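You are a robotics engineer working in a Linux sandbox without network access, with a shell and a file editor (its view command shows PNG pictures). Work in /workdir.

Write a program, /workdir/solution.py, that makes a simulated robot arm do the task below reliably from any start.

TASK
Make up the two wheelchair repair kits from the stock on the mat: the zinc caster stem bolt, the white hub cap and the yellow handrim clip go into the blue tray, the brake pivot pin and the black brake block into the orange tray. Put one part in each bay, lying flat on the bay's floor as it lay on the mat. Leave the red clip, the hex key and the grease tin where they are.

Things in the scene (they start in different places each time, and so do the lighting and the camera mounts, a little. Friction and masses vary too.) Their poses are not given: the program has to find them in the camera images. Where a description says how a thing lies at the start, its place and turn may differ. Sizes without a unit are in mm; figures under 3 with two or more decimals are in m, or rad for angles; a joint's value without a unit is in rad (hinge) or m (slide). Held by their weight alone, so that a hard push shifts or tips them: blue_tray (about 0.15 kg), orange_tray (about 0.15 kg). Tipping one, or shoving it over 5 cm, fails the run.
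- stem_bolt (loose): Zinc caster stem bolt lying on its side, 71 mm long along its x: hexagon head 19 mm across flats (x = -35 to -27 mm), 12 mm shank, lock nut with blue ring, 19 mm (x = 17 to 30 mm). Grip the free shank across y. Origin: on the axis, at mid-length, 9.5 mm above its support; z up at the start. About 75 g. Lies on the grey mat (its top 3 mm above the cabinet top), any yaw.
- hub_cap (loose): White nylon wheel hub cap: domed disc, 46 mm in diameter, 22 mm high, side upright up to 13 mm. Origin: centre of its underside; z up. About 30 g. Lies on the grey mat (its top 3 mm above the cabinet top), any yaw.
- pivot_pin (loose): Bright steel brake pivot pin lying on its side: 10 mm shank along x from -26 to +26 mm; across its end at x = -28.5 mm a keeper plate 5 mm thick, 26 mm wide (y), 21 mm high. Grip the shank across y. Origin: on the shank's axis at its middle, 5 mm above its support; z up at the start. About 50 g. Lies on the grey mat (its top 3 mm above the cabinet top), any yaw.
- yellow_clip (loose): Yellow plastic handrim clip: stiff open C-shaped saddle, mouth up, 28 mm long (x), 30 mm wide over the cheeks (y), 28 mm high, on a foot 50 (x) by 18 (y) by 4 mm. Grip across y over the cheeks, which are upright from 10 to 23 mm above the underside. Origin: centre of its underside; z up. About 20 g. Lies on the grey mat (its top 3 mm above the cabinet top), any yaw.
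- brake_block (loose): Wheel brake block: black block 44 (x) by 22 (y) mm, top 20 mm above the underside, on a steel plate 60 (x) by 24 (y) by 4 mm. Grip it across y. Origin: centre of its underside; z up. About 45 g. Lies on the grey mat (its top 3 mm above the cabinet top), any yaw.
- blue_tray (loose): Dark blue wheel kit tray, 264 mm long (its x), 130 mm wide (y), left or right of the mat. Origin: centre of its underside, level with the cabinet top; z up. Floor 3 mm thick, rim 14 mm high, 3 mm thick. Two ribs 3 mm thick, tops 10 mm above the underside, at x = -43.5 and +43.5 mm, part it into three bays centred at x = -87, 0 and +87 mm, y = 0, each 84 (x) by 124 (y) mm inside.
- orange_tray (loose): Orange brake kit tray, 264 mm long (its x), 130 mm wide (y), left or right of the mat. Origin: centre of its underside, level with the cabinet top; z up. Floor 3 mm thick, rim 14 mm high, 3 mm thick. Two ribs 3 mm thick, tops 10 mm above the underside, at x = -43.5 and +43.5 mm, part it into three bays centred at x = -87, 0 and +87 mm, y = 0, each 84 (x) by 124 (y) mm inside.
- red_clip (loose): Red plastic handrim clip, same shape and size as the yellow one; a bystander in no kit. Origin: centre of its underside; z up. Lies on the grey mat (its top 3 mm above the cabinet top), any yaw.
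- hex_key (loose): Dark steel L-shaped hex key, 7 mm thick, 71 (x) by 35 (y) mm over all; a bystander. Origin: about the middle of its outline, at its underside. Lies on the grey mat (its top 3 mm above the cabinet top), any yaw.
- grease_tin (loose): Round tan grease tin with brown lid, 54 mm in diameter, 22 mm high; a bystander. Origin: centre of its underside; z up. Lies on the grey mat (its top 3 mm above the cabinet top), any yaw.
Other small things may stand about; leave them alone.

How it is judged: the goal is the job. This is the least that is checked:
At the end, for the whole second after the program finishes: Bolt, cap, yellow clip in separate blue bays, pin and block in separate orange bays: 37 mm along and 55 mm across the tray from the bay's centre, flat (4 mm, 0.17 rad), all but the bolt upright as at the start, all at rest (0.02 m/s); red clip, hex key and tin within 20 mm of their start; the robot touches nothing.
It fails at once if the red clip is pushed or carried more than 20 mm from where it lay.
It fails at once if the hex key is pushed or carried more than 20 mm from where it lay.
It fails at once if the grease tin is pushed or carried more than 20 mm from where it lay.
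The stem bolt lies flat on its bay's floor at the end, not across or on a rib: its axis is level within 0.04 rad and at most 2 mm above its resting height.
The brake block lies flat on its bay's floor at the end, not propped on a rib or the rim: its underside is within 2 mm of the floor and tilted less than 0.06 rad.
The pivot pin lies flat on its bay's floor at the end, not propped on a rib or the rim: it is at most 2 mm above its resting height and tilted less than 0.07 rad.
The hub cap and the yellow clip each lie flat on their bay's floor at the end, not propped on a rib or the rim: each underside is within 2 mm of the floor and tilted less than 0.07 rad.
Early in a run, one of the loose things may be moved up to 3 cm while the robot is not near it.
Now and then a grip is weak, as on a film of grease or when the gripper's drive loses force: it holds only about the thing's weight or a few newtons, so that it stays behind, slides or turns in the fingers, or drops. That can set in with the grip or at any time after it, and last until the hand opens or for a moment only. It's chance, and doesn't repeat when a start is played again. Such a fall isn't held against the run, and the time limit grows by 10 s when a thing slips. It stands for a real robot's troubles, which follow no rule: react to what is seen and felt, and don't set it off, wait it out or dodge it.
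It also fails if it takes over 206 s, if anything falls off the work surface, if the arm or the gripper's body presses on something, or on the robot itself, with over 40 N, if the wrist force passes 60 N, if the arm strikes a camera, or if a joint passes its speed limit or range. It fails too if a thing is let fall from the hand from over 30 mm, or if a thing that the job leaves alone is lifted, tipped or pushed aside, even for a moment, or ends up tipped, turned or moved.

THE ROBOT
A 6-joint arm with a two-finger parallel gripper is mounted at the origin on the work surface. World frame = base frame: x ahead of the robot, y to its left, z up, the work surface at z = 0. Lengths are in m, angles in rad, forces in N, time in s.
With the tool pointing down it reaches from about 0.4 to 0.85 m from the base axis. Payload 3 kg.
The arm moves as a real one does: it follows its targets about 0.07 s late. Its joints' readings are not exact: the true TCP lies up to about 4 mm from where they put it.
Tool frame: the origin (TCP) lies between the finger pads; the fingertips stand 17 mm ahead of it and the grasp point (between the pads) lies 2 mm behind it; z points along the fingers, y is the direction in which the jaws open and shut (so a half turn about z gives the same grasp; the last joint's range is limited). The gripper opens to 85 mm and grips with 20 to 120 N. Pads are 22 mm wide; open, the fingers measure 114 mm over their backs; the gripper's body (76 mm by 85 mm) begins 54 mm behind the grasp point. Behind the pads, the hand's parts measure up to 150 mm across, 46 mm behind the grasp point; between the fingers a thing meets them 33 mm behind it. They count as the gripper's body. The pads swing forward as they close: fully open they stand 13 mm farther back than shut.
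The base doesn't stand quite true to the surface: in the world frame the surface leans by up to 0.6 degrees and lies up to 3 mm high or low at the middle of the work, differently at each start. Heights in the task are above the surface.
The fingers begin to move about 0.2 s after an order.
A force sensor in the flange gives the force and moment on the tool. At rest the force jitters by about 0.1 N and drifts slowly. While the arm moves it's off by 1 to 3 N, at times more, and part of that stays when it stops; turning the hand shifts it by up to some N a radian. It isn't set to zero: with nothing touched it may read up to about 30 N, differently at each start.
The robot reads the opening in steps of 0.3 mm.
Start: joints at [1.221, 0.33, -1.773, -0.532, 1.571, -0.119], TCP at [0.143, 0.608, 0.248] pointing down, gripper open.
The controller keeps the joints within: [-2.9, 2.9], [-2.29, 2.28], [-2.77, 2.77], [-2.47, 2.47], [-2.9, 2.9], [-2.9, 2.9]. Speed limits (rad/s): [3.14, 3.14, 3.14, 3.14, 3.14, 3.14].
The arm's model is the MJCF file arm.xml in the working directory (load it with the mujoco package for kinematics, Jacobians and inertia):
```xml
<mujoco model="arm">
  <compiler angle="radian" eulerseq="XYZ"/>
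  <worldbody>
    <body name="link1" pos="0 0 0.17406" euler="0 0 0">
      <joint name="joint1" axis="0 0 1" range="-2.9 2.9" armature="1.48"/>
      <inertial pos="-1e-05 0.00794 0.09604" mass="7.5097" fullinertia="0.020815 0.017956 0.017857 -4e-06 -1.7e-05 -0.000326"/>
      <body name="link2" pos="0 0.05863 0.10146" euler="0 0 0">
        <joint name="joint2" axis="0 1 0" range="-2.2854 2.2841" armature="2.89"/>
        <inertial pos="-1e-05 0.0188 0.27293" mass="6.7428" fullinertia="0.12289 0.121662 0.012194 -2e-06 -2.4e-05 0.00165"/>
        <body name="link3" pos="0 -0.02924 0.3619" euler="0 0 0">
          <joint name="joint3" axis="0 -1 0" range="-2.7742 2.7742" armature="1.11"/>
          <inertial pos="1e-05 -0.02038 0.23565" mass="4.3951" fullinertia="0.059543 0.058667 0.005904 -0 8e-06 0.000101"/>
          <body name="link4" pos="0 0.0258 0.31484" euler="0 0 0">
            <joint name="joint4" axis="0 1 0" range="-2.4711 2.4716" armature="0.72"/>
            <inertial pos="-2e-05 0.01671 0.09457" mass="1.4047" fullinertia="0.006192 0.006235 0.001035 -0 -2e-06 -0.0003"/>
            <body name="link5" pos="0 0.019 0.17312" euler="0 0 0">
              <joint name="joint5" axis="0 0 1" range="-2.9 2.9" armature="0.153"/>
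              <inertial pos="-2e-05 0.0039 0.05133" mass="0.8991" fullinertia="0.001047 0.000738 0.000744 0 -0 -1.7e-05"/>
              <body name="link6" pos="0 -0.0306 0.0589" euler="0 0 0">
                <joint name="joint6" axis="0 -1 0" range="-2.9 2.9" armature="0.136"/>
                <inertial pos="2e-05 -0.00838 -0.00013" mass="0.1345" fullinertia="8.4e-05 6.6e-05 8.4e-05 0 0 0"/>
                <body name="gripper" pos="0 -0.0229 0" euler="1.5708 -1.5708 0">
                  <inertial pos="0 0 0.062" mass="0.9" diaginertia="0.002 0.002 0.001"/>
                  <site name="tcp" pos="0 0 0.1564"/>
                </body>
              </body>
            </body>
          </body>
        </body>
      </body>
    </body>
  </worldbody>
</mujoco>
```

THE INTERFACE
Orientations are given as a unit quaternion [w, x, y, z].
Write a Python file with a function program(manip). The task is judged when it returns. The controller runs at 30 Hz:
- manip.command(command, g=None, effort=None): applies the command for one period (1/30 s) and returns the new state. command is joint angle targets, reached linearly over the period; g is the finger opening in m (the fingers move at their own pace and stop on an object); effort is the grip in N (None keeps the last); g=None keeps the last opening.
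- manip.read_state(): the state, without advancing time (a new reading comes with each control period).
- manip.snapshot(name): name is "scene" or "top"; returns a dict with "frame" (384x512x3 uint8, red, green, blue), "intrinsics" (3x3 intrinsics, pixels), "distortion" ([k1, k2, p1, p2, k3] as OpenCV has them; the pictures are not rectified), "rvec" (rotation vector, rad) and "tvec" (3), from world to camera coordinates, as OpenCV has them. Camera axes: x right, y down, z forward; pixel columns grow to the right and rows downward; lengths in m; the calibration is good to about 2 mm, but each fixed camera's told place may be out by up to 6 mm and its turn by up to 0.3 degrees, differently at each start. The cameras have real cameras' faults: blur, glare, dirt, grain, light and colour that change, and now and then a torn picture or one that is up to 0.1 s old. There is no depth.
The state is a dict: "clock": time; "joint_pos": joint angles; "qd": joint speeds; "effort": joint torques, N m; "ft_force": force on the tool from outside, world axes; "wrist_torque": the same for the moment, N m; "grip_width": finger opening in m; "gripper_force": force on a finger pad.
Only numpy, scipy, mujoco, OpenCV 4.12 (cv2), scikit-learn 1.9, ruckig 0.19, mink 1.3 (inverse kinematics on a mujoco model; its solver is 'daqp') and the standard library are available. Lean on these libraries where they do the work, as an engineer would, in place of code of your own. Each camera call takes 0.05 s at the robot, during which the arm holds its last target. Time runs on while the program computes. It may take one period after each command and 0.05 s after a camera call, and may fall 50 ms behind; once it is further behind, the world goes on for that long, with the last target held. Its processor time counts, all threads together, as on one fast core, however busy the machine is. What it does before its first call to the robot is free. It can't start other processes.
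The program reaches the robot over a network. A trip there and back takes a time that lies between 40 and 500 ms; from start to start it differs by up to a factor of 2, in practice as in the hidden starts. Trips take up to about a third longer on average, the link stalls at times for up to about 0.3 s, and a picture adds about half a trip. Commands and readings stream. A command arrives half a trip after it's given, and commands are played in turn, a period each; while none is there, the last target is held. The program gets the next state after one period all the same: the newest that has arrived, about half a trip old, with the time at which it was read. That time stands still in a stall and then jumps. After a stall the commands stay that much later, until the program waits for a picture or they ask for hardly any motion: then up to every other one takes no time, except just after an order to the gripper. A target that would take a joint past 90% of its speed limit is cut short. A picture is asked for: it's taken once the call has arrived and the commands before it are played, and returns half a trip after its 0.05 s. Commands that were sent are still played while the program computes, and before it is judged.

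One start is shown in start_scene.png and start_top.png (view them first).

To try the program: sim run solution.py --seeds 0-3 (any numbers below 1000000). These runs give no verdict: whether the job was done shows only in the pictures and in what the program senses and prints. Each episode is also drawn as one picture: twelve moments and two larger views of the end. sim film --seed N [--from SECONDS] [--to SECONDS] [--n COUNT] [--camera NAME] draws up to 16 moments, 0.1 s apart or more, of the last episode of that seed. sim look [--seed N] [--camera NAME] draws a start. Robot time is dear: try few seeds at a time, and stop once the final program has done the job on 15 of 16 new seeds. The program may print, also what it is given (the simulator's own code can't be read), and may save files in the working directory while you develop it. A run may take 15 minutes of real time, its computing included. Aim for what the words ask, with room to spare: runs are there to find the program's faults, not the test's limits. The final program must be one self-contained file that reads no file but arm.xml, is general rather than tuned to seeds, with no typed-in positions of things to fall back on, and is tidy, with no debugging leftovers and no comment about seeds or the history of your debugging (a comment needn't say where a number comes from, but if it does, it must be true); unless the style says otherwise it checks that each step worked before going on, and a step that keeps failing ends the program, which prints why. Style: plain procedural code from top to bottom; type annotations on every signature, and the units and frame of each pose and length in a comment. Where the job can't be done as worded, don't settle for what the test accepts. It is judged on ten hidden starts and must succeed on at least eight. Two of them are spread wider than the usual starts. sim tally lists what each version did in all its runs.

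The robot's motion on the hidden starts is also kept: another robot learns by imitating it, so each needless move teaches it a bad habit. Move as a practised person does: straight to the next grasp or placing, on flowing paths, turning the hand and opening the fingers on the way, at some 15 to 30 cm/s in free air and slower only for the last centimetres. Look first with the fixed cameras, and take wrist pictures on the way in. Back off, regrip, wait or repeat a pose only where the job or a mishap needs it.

View /workdir/start_scene.png

View /workdir/start_top.png

```bash
cd /workdir; ls -la; cat arm.xml | head -5; sim --help; nproc; python -V; python -c "import matplotlib; print(matplotlib.__version__)"; pip list 2>/dev/null
```

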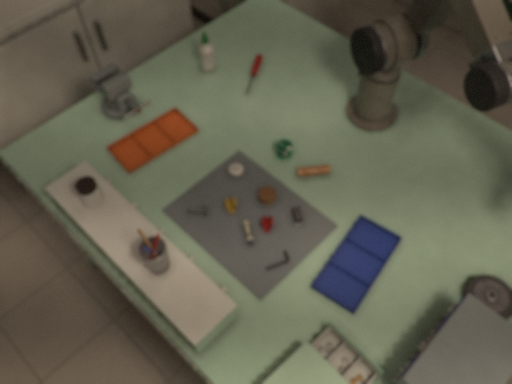

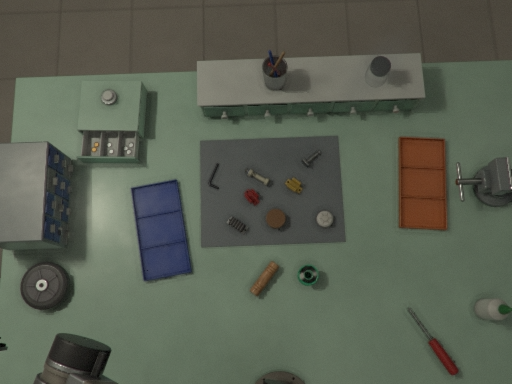

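```text
total 464
drwxr-xr-x  3 agent agent   4096 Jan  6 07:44 .
drwxr-xr-x 23 root  root    4096 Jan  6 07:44 ..
-rw-r--r--  1 agent agent   2090 Jan  1  1970 arm.xml
drwxr-xr-x  2 agent agent   4096 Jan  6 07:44 pics
-rw-r--r--  1 agent agent 221420 Jan  1  1970 start_scene.png
-rw-r--r--  1 agent agent 231844 Jan  1  1970 start_top.png
<mujoco model="arm">
  <compiler angle="radian" eulerseq="XYZ"/>
  <worldbody>
    <body name="link1" pos="0 0 0.17406" euler="0 0 0">
      <joint name="joint1" axis="0 0 1" range="-2.9 2.9" armature="1.48"/>
usage: sim [-h] {run,look,film,tally} ...

positional arguments:
  {run,look,film,tally}

options:
  -h, --help            show this help message and exit
4
Python 3.13.15
Traceback (most recent call last):
  File "<string>", line 1, in <module>
    import matplotlib; print(matplotlib.__version__)
    ^^^^^^^^^^^^^^^^^
ModuleNotFoundError: No module named 'matplotlib'
```

```bash
cd /workdir; for c in run look film tally; do sim $c --help; done; ls pics; sim tally
```

```text
usage: sim run [-h] [--seeds SEEDS] [--film] program

positional arguments:
  program

options:
  -h, --help     show this help message and exit
  --seeds SEEDS
  --film
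usage: sim look [-h] [--seed SEED] [--camera CAMERA]

options:
  -h, --help       show this help message and exit
  --seed SEED
  --camera CAMERA
usage: sim film [-h] [--seed SEED] [--from START] [--to STOP] [--n N]
                [--camera CAMERA]

options:
  -h, --help       show this help message and exit
  --seed SEED
  --from START
  --to STOP
  --n N
  --camera CAMERA
usage: sim tally [-h] [program]

positional arguments:
  program

options:
  -h, --help  show this help message and exit
no runs yet
```

```bash
cd /workdir; mkdir -p dev data; cat > dev/cap.py <<'E'
import numpy as np, pickle, time, os, glob
def program(manip):
    out={'top':[], 'scene':[], 't':[]}
    s=manip.read_state(); print(s)
    for i in range(4):
        for c in ('top','scene'):
            out[c].append(manip.snapshot(c)); out['t'].append(manip.read_state()['clock'])
    print(out['t'])
    for c in ('top','scene'):
        print({k:v for k,v in out[c][0].items() if k!='frame'})
    n=len(glob.glob('/workdir/data/cap_*.pkl'))
    pickle.dump(out,open('/workdir/data/cap_%d.pkl'%n,'wb'))
    print('saved',n)
E
time sim run dev/cap.py --seeds 0-1; ls data pics; sim look --seed 2; sim look --seed 2 --camera top
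```

```text
seed 0: ran (5.43 s)
  peaks (forces smoothed over 0.04 s; joint_speed as a share of its limit): {'wrist_N': 0.02, 'joint_speed': 0.0}
  printed:
    {'clock': 0.0, 'joint_pos': array([ 1.22100914,  0.33038483, -1.77327729, -0.53167178,  1.57079932,
           -0.11900318]), 'qd': array([ 3.69846984e-04, -3.08050921e-04, -7.36726596e-04, -3.09982542e-04,
           -3.95201867e-04, -1.80487239e-05]), 'effort': array([-3.55846501e-02, -4.96431963e+01,  2.79683473e+01, -5.63293537e+00,
            1.86997967e-03,  3.39863659e-03]), 'ft_force': array([  3.48427228,   6.13518643, -10.240613  ]), 'wrist_torque': array([ 0.16226982, -0.20831464, -0.06876018]), 'gripper_force': 0.0, 'grip_width': 0.085386}
    [0.3417, 0.875, 1.35, 1.8667, 2.375, 2.9333, 3.4667, 3.9167]
    {'intrinsics': array([[484.05333333,   0.        , 268.94      ],
           [  0.        , 484.05333333, 202.91333333],
           [  0.        ,   0.        ,   1.        ]]), 'distortion': array([-0.0024,  0.    ,  0.    ,  0.    ,  0.    ]), 'rvec': array([ 2.08029228, -2.13018437,  0.22194097]), 'tvec': array([0.00219632, 0.51118496, 1.23581663])}
    {'intrinsics': array([[487.04,   0.  , 267.66],
           [  0.  , 487.04, 199.82],
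           [  0.  ,   0.  ,   1.  ]]), 'distortion': array([-0.0148,  0.    ,  0.    ,  0.    ,  0.    ]), 'rvec': array([ 1.07842694,  2.58630481, -0.7742813 ]), 'tvec': array([ 0.34214347, -0.27676076,  1.63006392])}
    saved 0
seed 1: ran (6.38 s)
  peaks (forces smoothed over 0.04 s; joint_speed as a share of its limit): {'wrist_N': 0.02, 'joint_speed': 0.0}
  printed:
    {'clock': 0.0, 'joint_pos': array([ 1.22114485,  0.33038578, -1.77328076, -0.53167273,  1.57080061,
           -0.11899924]), 'qd': array([-1.59534997e-05,  1.74183828e-04, -1.22432859e-03, -2.80238064e-04,
            7.52908802e-04,  5.69130882e-04]), 'effort': array([-3.24696615e-01, -4.93800130e+01,  2.80879461e+01, -5.64156104e+00,
            6.22026258e-03,  8.13541283e-03]), 'ft_force': array([ 0.758479  , -6.2492546 , -2.65148381]), 'wrist_torque': array([-0.06322303,  0.02326665, -0.05988835]), 'gripper_force': 0.0, 'grip_width': 0.085386}
    [0.4417, 0.975, 1.5417, 2.1833, 2.8833, 3.4667, 4.1667, 4.8917]
    {'intrinsics': array([[484.05333333,   0.        , 268.94      ],
           [  0.        , 484.05333333, 202.91333333],
           [  0.        ,   0.        ,   1.        ]]), 'distortion': array([-0.0024,  0.    ,  0.    ,  0.    ,  0.    ]), 'rvec': array([ 2.06568068, -2.1462111 ,  0.22119803]), 'tvec': array([0.02549133, 0.50675225, 1.25800448])}
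    {'intrinsics': array([[487.04,   0.  , 267.66],
           [  0.  , 487.04, 199.82],
           [  0.  ,   0.  ,   1.  ]]), 'distortion': array([-0.0148,  0.    ,  0.    ,  0.    ,  0.    ]), 'rvec': array([ 1.11313605,  2.55799048, -0.77972611]), 'tvec': array([ 0.32830337, -0.29698649,  1.59696143])}
    saved 1
2 run
data:
cap_0.pkl
cap_1.pkl

pics:
picture: /workdir/pics/look_1.png
picture: /workdir/pics/look_2.png

real	0m10.335s
user	0m0.027s
sys	0m0.008s
```

```bash
cd /workdir; cat > dev/show.py <<'E'
import pickle,cv2,numpy as np,sys
for n in sys.argv[1:]:
    d=pickle.load(open(f'data/cap_{n}.pkl','rb'))
    rows=[]
    for c in ('top','scene'):
        s=d[c][0]
        R=cv2.Rodrigues(s['rvec'])[0]; print(c,'pos',-R.T@s['tvec'],'axis',R[2])
        xs=np.arange(0.85,0.25,-0.0008); ys=np.arange(0.6,-0.6,-0.0008)
        X,Y=np.meshgrid(xs,ys,indexing='ij')
        P=np.stack([X,Y,0*X+0.005],-1).reshape(-1,3)
        uv=cv2.projectPoints(P,s['rvec'],s['tvec'],s['intrinsics'],s['distortion'])[0].reshape(*X.shape,2).astype(np.float32)
        im=np.mean([f['frame'] for f in d[c]],0).astype(np.float32)
        o=cv2.remap(im,uv[...,0],uv[...,1],cv2.INTER_CUBIC)
        rows.append(np.clip(o*1.4,0,255).astype(np.uint8)[...,::-1])
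    cv2.imwrite(f'pics/ortho_{n}.png',np.vstack(rows))
E
python dev/show.py 0 1; python -c "
import cv2
print(cv2.imread('pics/look_1.png').shape)"
```

View /workdir/pics/ortho_0.png

View /workdir/pics/ortho_1.png

View /workdir/pics/look_1.png

```text
top pos [ 0.23518185 -0.01344838  1.31645975] axis [ 0.21371033  0.00273513 -0.97689325]
scene pos [1.05753351 0.54042732 1.20013676] axis [-0.40156523 -0.38122958 -0.83271206]
top pos [0.22851507 0.00518397 1.33707775] axis [ 2.12446900e-01  6.99287751e-04 -9.77172362e-01]
scene pos [1.06966404 0.52631642 1.15112109] axis [-0.4179859  -0.37513183 -0.82738377]
(384, 512, 3)
```

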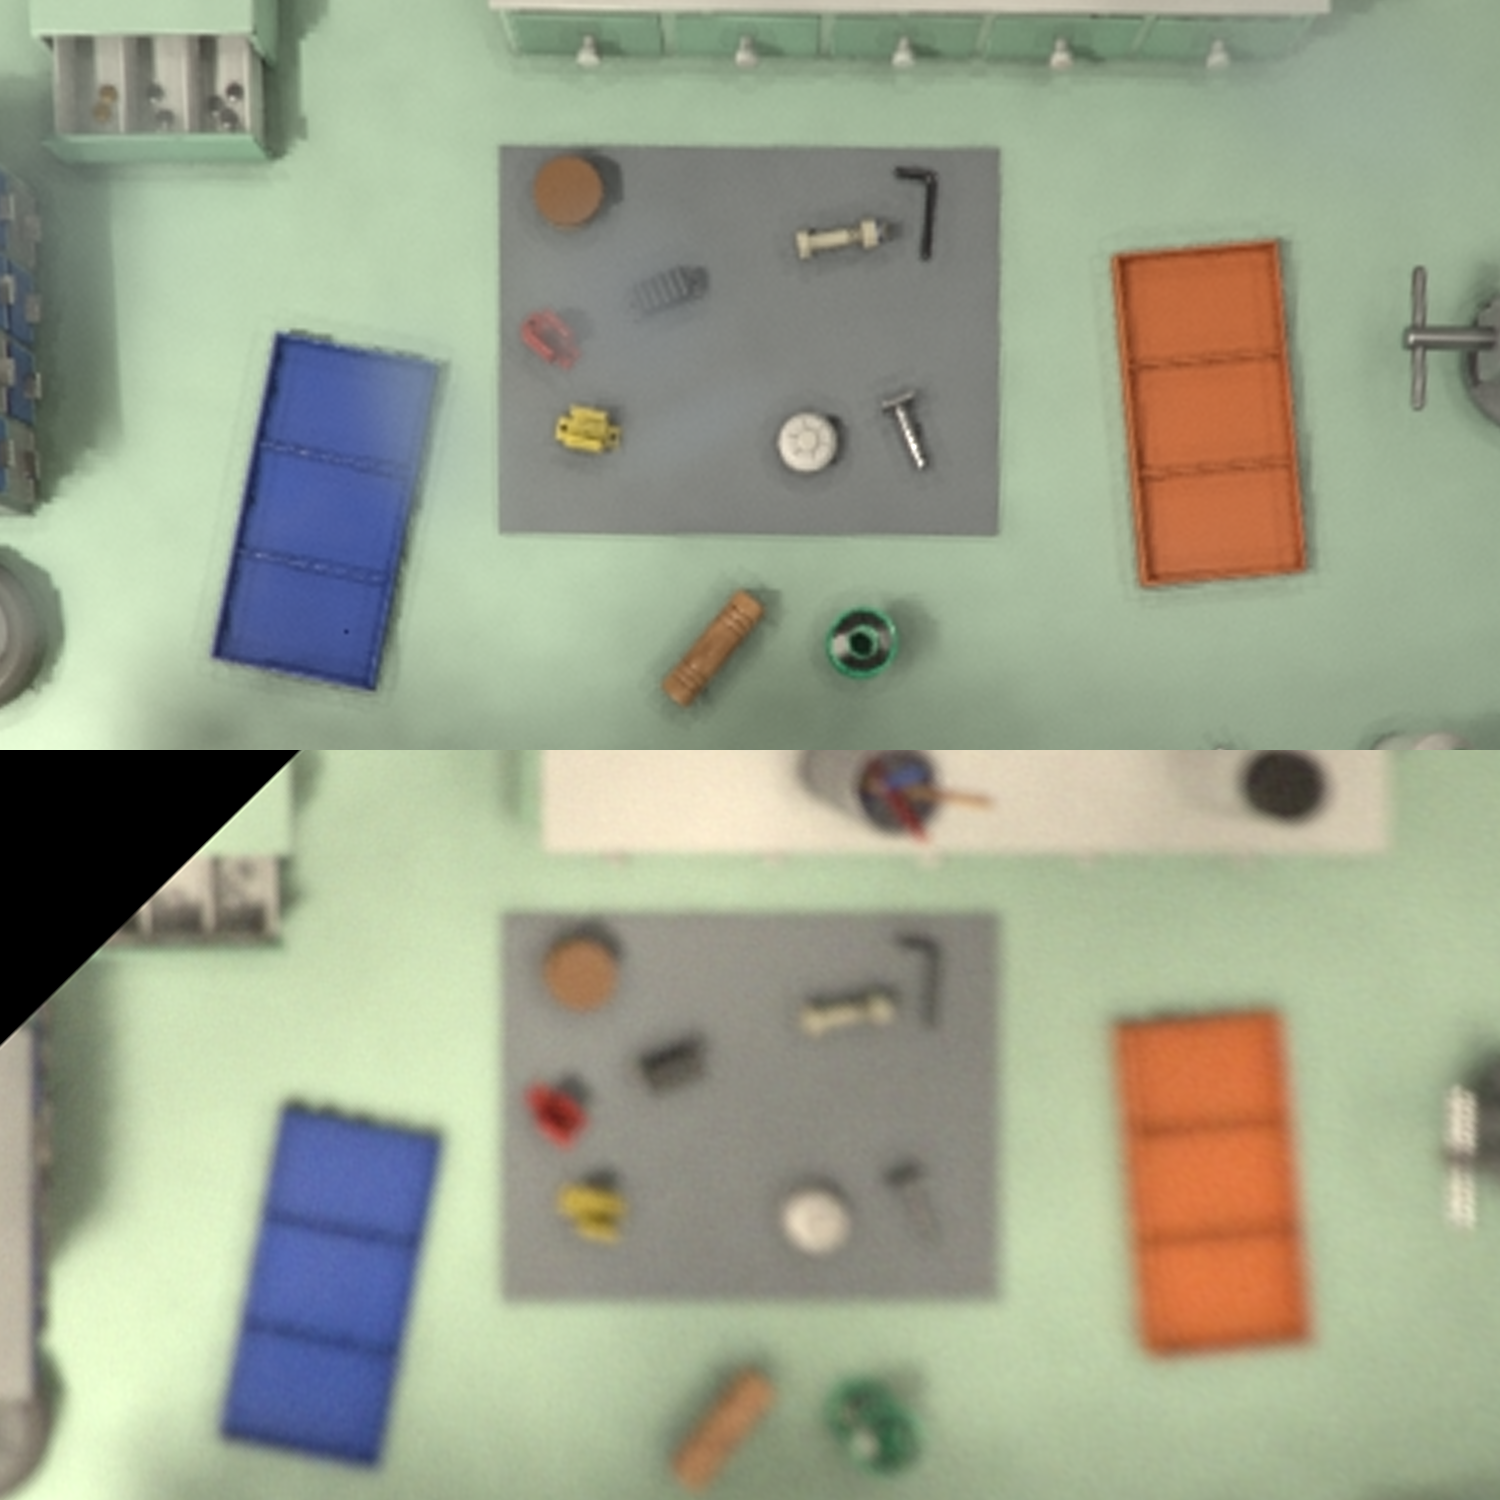

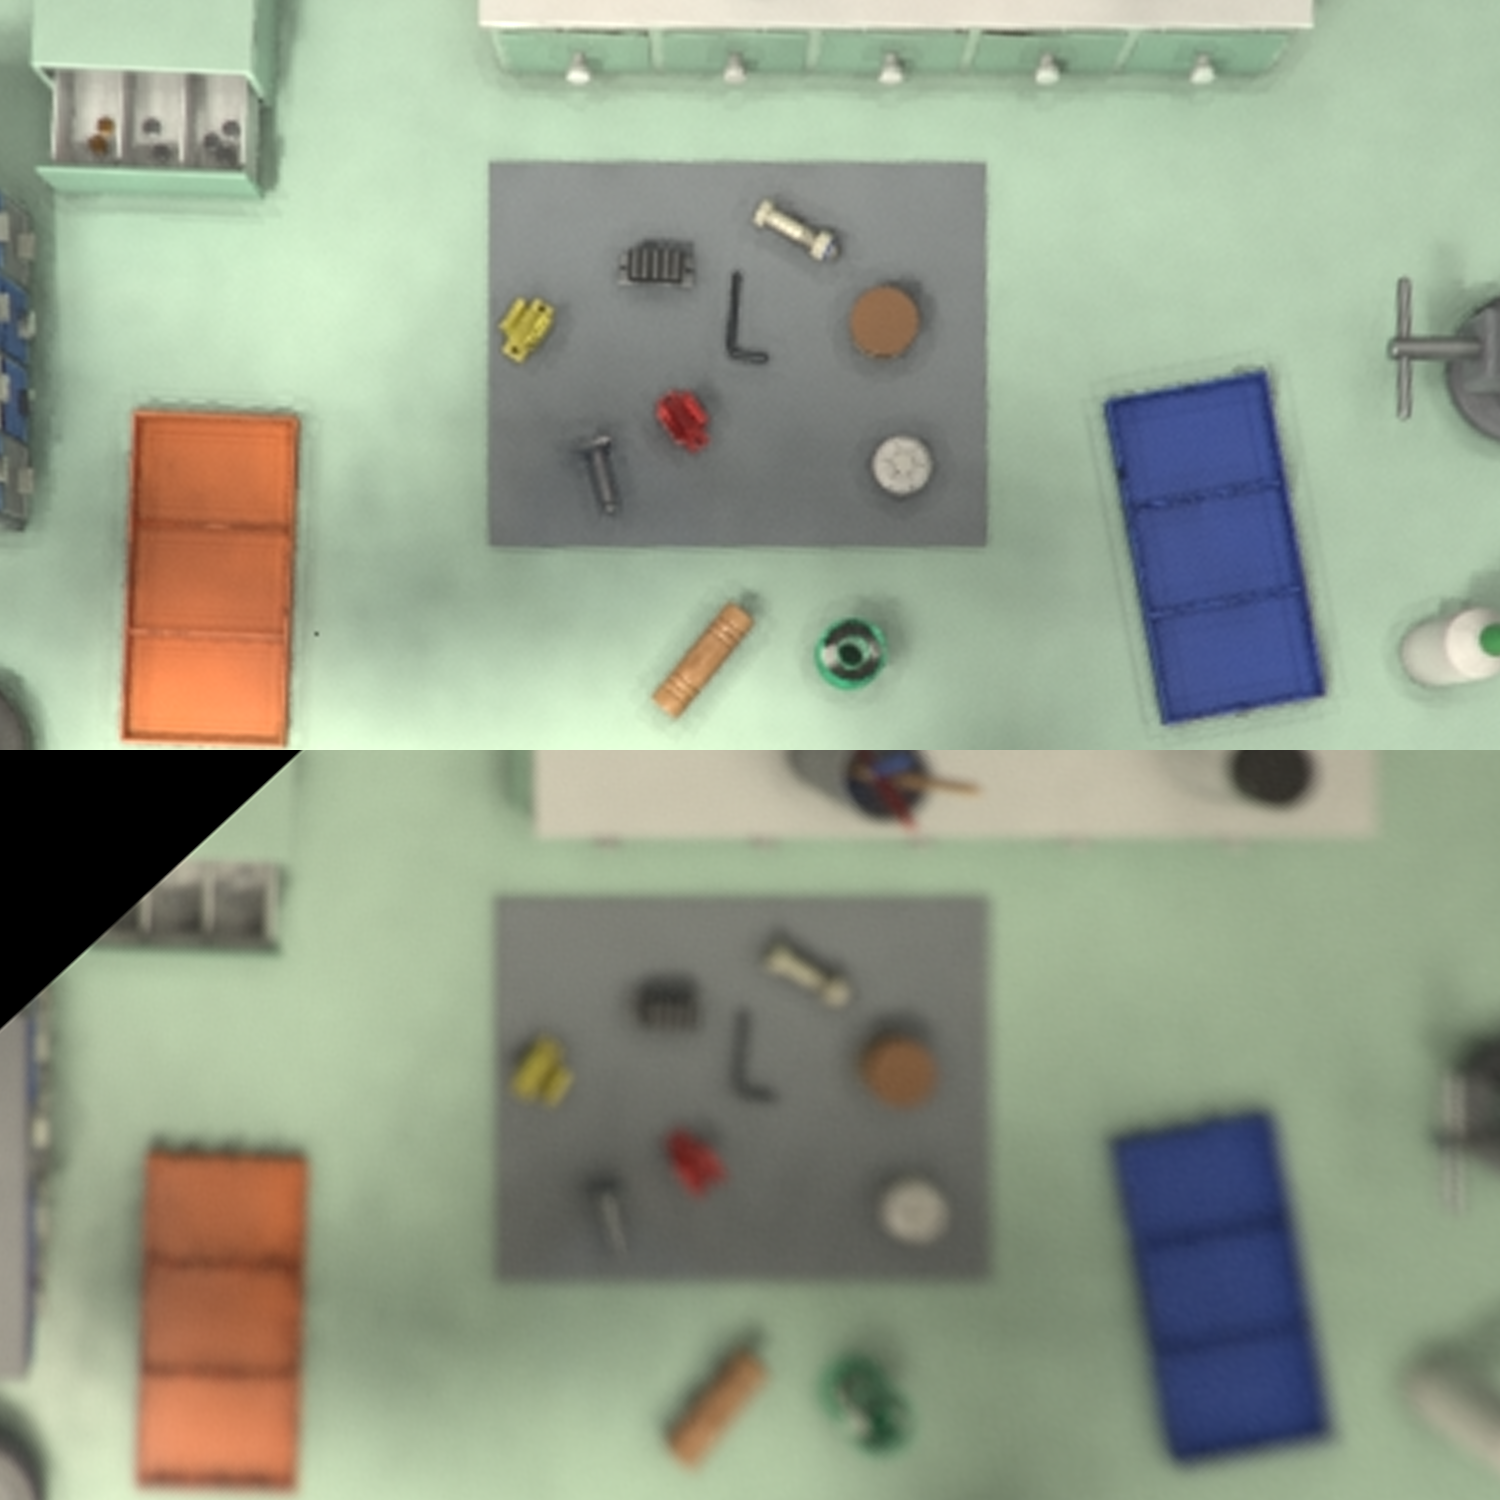

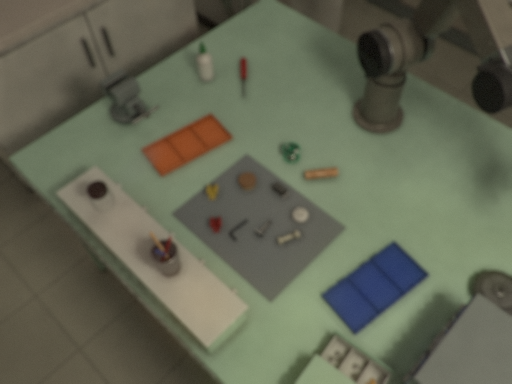

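```bash
cd /workdir; mkdir -p looks; time (for s in $(seq 0 47); do for c in top scene; do f=$(sim look --seed $s --camera $c | sed 's/picture: //'); mv $f looks/${c}_$s.png; done; done); python - <<'E'
import cv2,numpy as np
for k in range(2):
    ims=[cv2.imread(f'/workdir/looks/top_{s}.png')[70:340,60:490] for s in range(k*24,k*24+24)]
    cv2.imwrite(f'/workdir/pics/m{k}.png',np.vstack([np.hstack(ims[i*4:i*4+4]) for i in range(6)]))
E
```

```text

real	3m17.924s
user	0m3.417s
sys	0m0.923s
```

View /workdir/pics/m0.png

View /workdir/pics/m1.png

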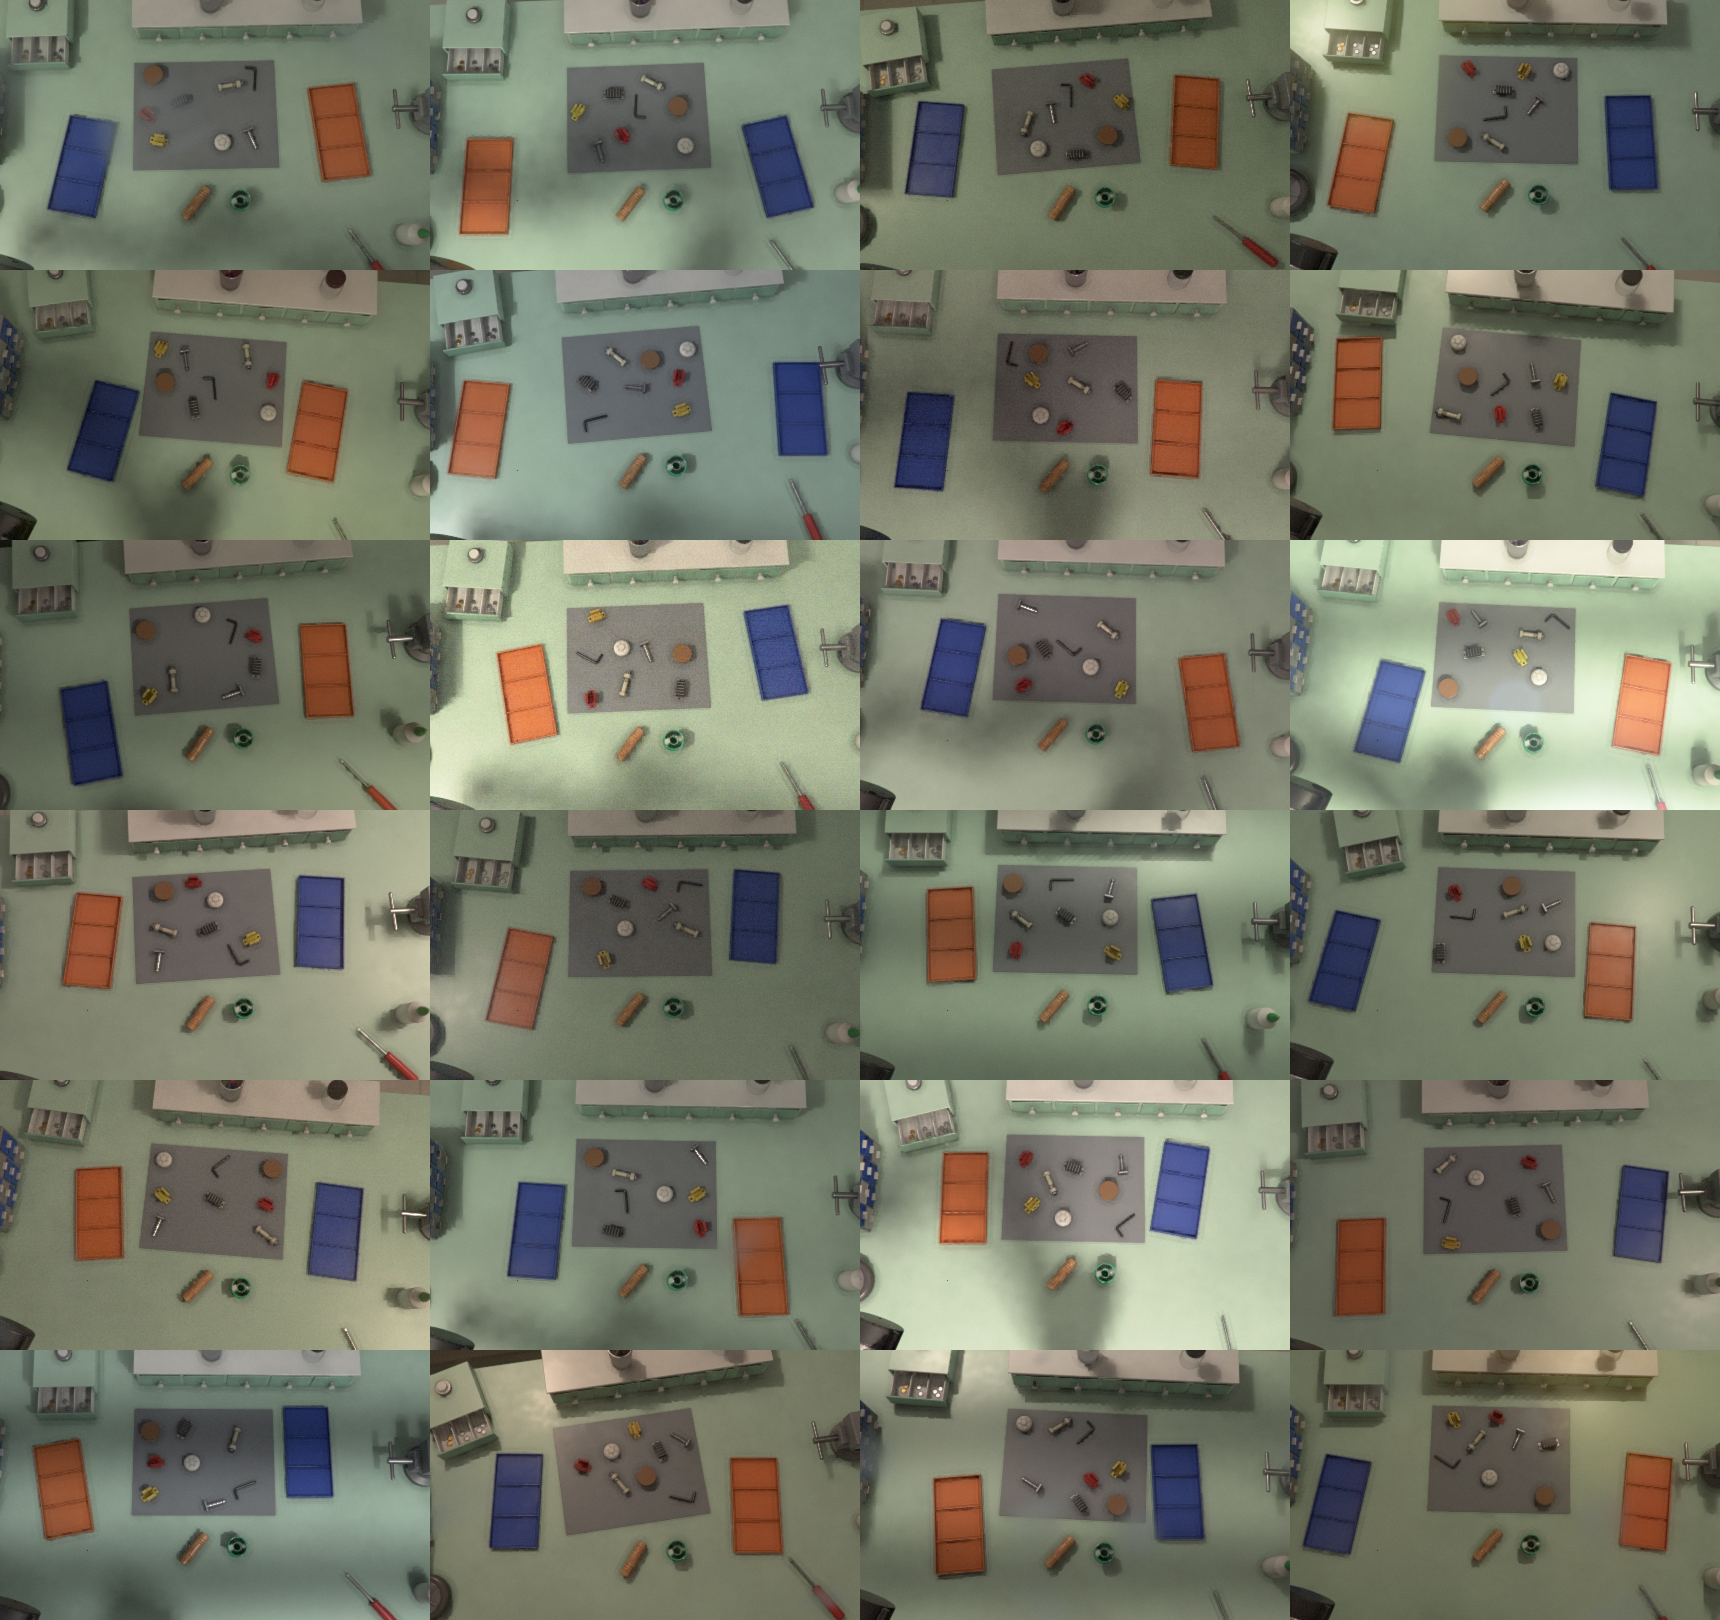

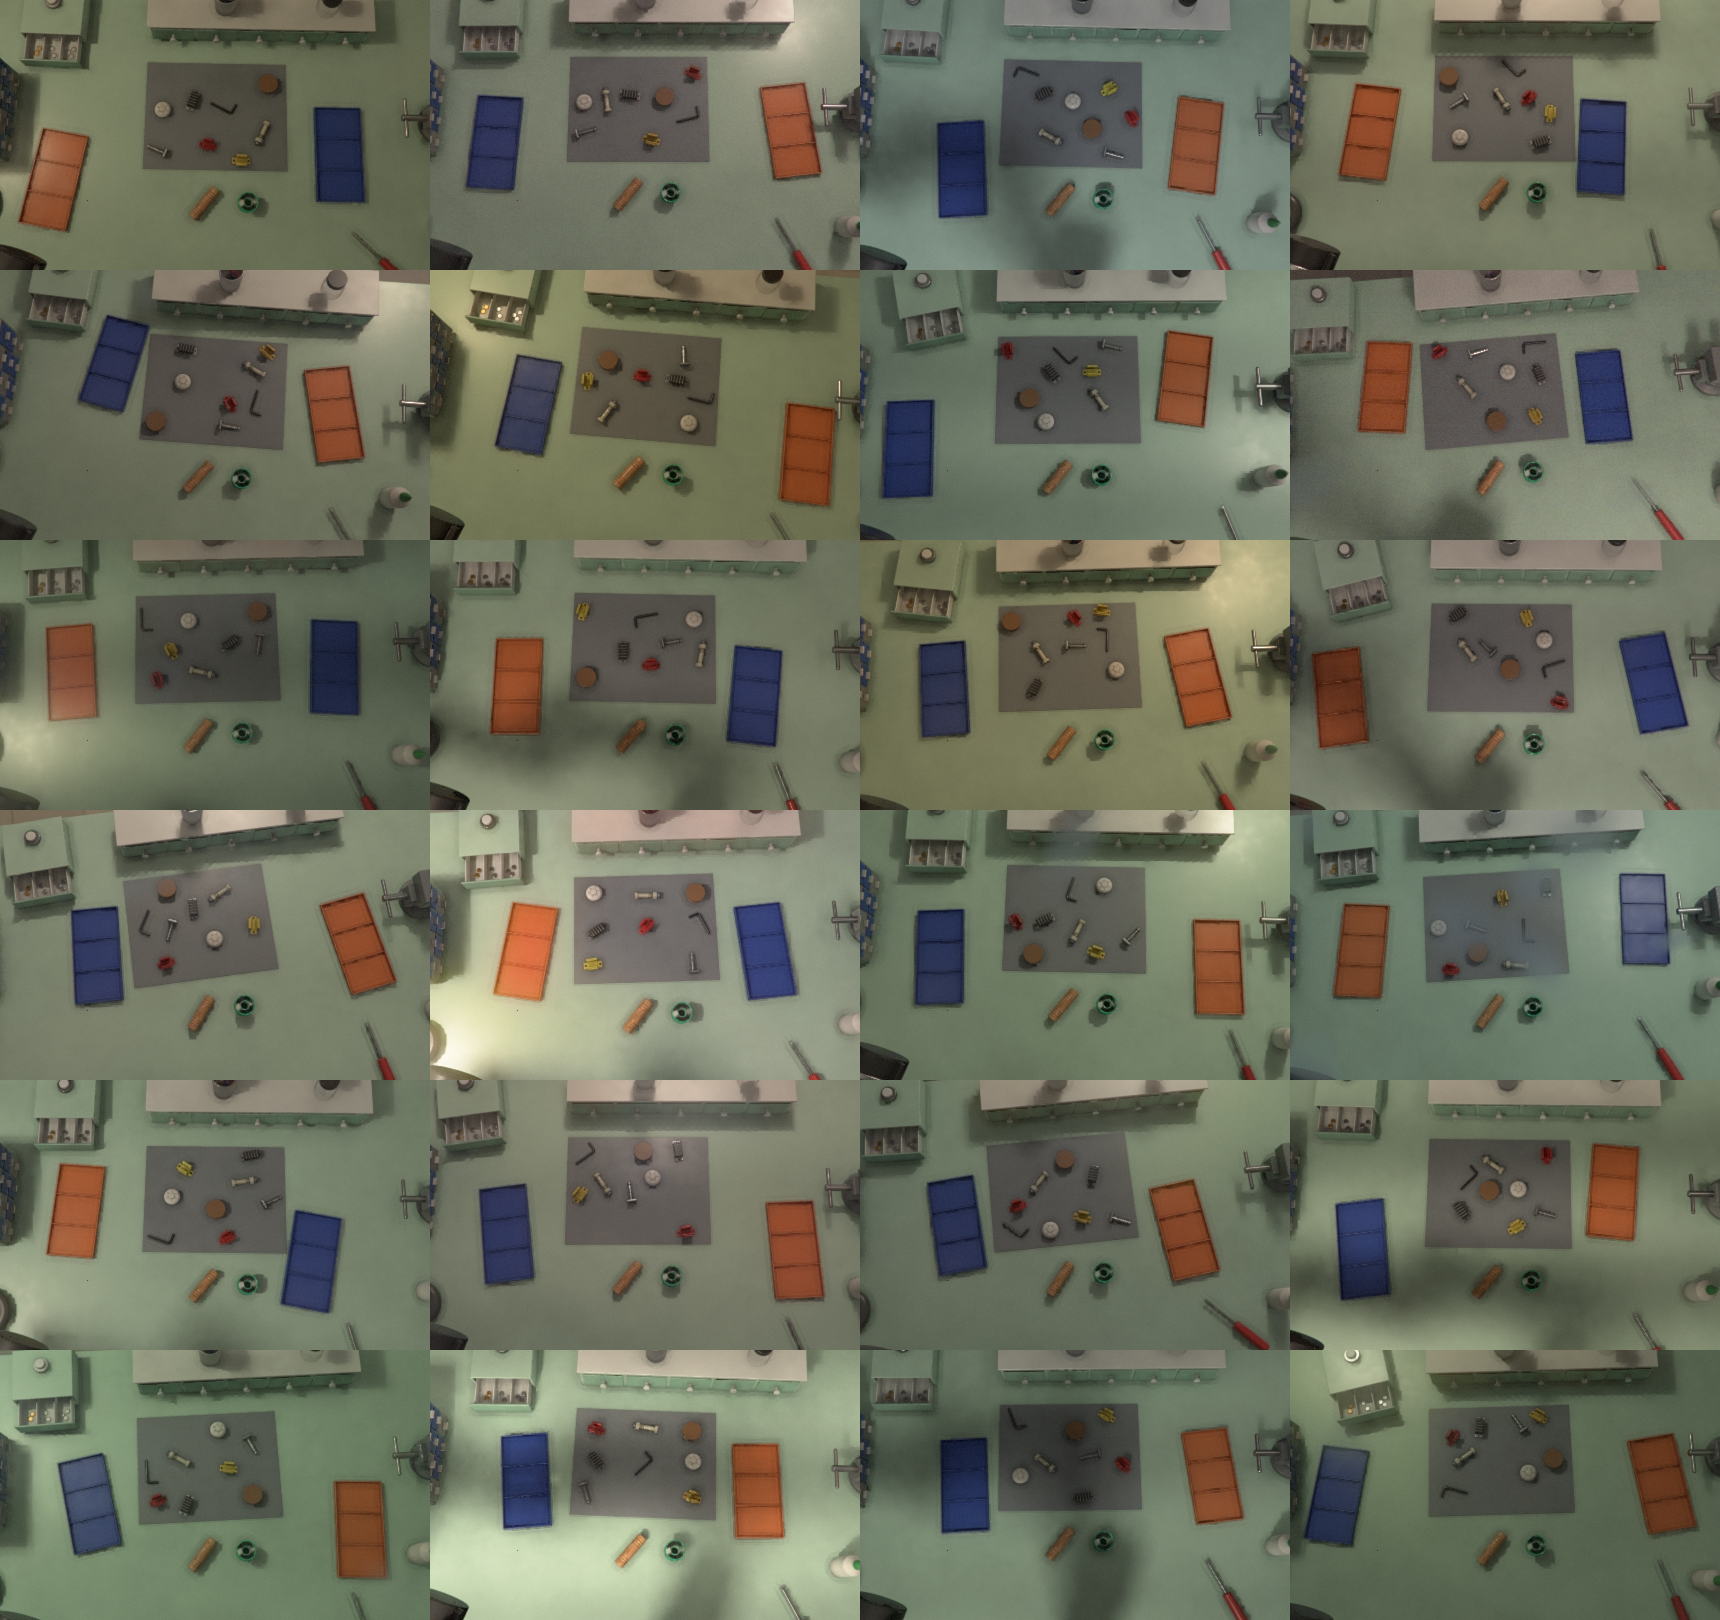

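```bash
cd /workdir; cat > dev/probe.py <<'E'
import numpy as np, pickle, mujoco, mink, time, glob
model=mujoco.MjModel.from_xml_path('arm.xml'); cfg=mink.Configuration(model)
task=mink.FrameTask('tcp','site',1.0,1.0)
def fk(q):
    cfg.update(np.array(q)); T=cfg.get_transform_frame_to_world('tcp','site'); return T.translation().copy(),T.rotation().as_matrix()
def rot(yaw):
    c,s=np.cos(yaw),np.sin(yaw); return np.array([[c,s,0],[s,-c,0],[0,0,-1.]])
def ik(q,p,yaw):
    cfg.update(np.array(q)); task.set_target(mink.SE3.from_rotation_and_translation(mink.SO3.from_matrix(rot(yaw)),np.array(p)))
    for i in range(3): cfg.integrate_inplace(mink.solve_ik(cfg,[task],1.0,'daqp',damping=1e-8),1.0)
    return cfg.q.copy()
def program(manip):
    log=[]; pics=[]
    s=manip.read_state(); q=s['joint_pos']; p,R=fk(q); yaw=np.arctan2(R[1,0],R[0,0]); print(p,R,yaw)
    cur=np.r_[p,yaw]
    def step(x,g=None,e=None,tag=''):
        nonlocal q,s,cur
        cur=np.array(x); q=ik(q,x[:3],x[3]); s=manip.command(q,g,e)
        log.append(dict(s,cmd=cur.copy(),q=q.copy(),p=fk(s['joint_pos'])[0],g=g,tag=tag))
    def move(x,T,g=None,tag=''):
        a=cur.copy(); n=int(T*30)
        for i in range(1,n+1):
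            u=i/n; step(a+(np.array(x)-a)*(10*u**3-15*u**4+6*u**5),g,tag=tag)
    def snap():
        pics.append((cur.copy(),manip.snapshot('top'),manip.snapshot('scene'),manip.read_state()))
    snap()
    x,y=0.47,-0.02
    move([x,y,0.09,yaw],3,0.03,'go'); snap()
    move([x,y,0.032,yaw],1,tag='down')
    for i in range(12): step(cur,tag='hold')
    f0=s['ft_force'][2]
    while s['ft_force'][2]-f0<4 and cur[2]>0.005: step(cur-[0,0,0.004/30,0],tag='creep')
    for i in range(25): step(cur,tag='hold2')
    snap()
    move(cur+[0,0,0.01,0],0.5,tag='up')
    for i in range(35): step(cur,0.0,40,tag='close')
    for i in range(40): step(cur,0.085,40,tag='open')
    move([x,y,0.09,yaw],0.8,tag='up')
    move([0.5,0.36,0.07,yaw],2,0.04,tag='tray'); snap()
    move([0.5,-0.36,0.07,yaw],3,0.04,tag='tray'); snap()
    pickle.dump((log,pics),open('data/probe.pkl','wb'))
E
sim run dev/probe.py --seeds 1; python - <<'E'
import pickle,numpy as np,cv2
np.set_printoptions(precision=2,suppress=True,linewidth=200)
log,pics=pickle.load(open('/workdir/data/probe.pkl','rb'))
for i,l in enumerate(log):
    if l['tag'] in('go','tray') and i%6: continue
    if l['tag'] in('creep',) and i%2: continue
    print(i,l['tag'],'%.3f'%l['clock'],l['cmd'][:3]*1000,l['p']*1000,l['ft_force'],'%.1f %.1f'%(l['grip_width']*1000,l['gripper_force']))
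ims=[np.hstack([p[1]['frame'],p[2]['frame']]) for p in pics[1:]]
cv2.imwrite('/workdir/pics/probe.png',cv2.resize(np.vstack(ims)[...,::-1],None,fx=1.3,fy=1.3))
E
```

View /workdir/pics/probe.png

```text
seed 1: stopped at 10.19 s: the force at the wrist passed 60 N (10.19 s)
  peaks (forces smoothed over 0.04 s; joint_speed as a share of its limit): {'wrist_N': 60.53, 'joint_speed': 0.34}
  printed:
    [0.14281463 0.60823905 0.24772862] [[ 2.28615871e-01  9.73516620e-01 -4.17819123e-04]
     [ 9.73515984e-01 -2.28616204e-01 -1.12272312e-03]
     [-1.18850984e-03 -1.50081271e-04 -9.99999282e-01]] 1.3401404980738514
seed 1 drawn, picture: /workdir/pics/film_3_1.png
1 run
Traceback (most recent call last):
  File "<stdin>", line 3, in <module>
FileNotFoundError: [Errno 2] No such file or directory: '/workdir/data/probe.pkl'
```

```text
The path /workdir/pics/probe.png does not exist. Please provide a valid path.
```

View /workdir/pics/film_3_1.png

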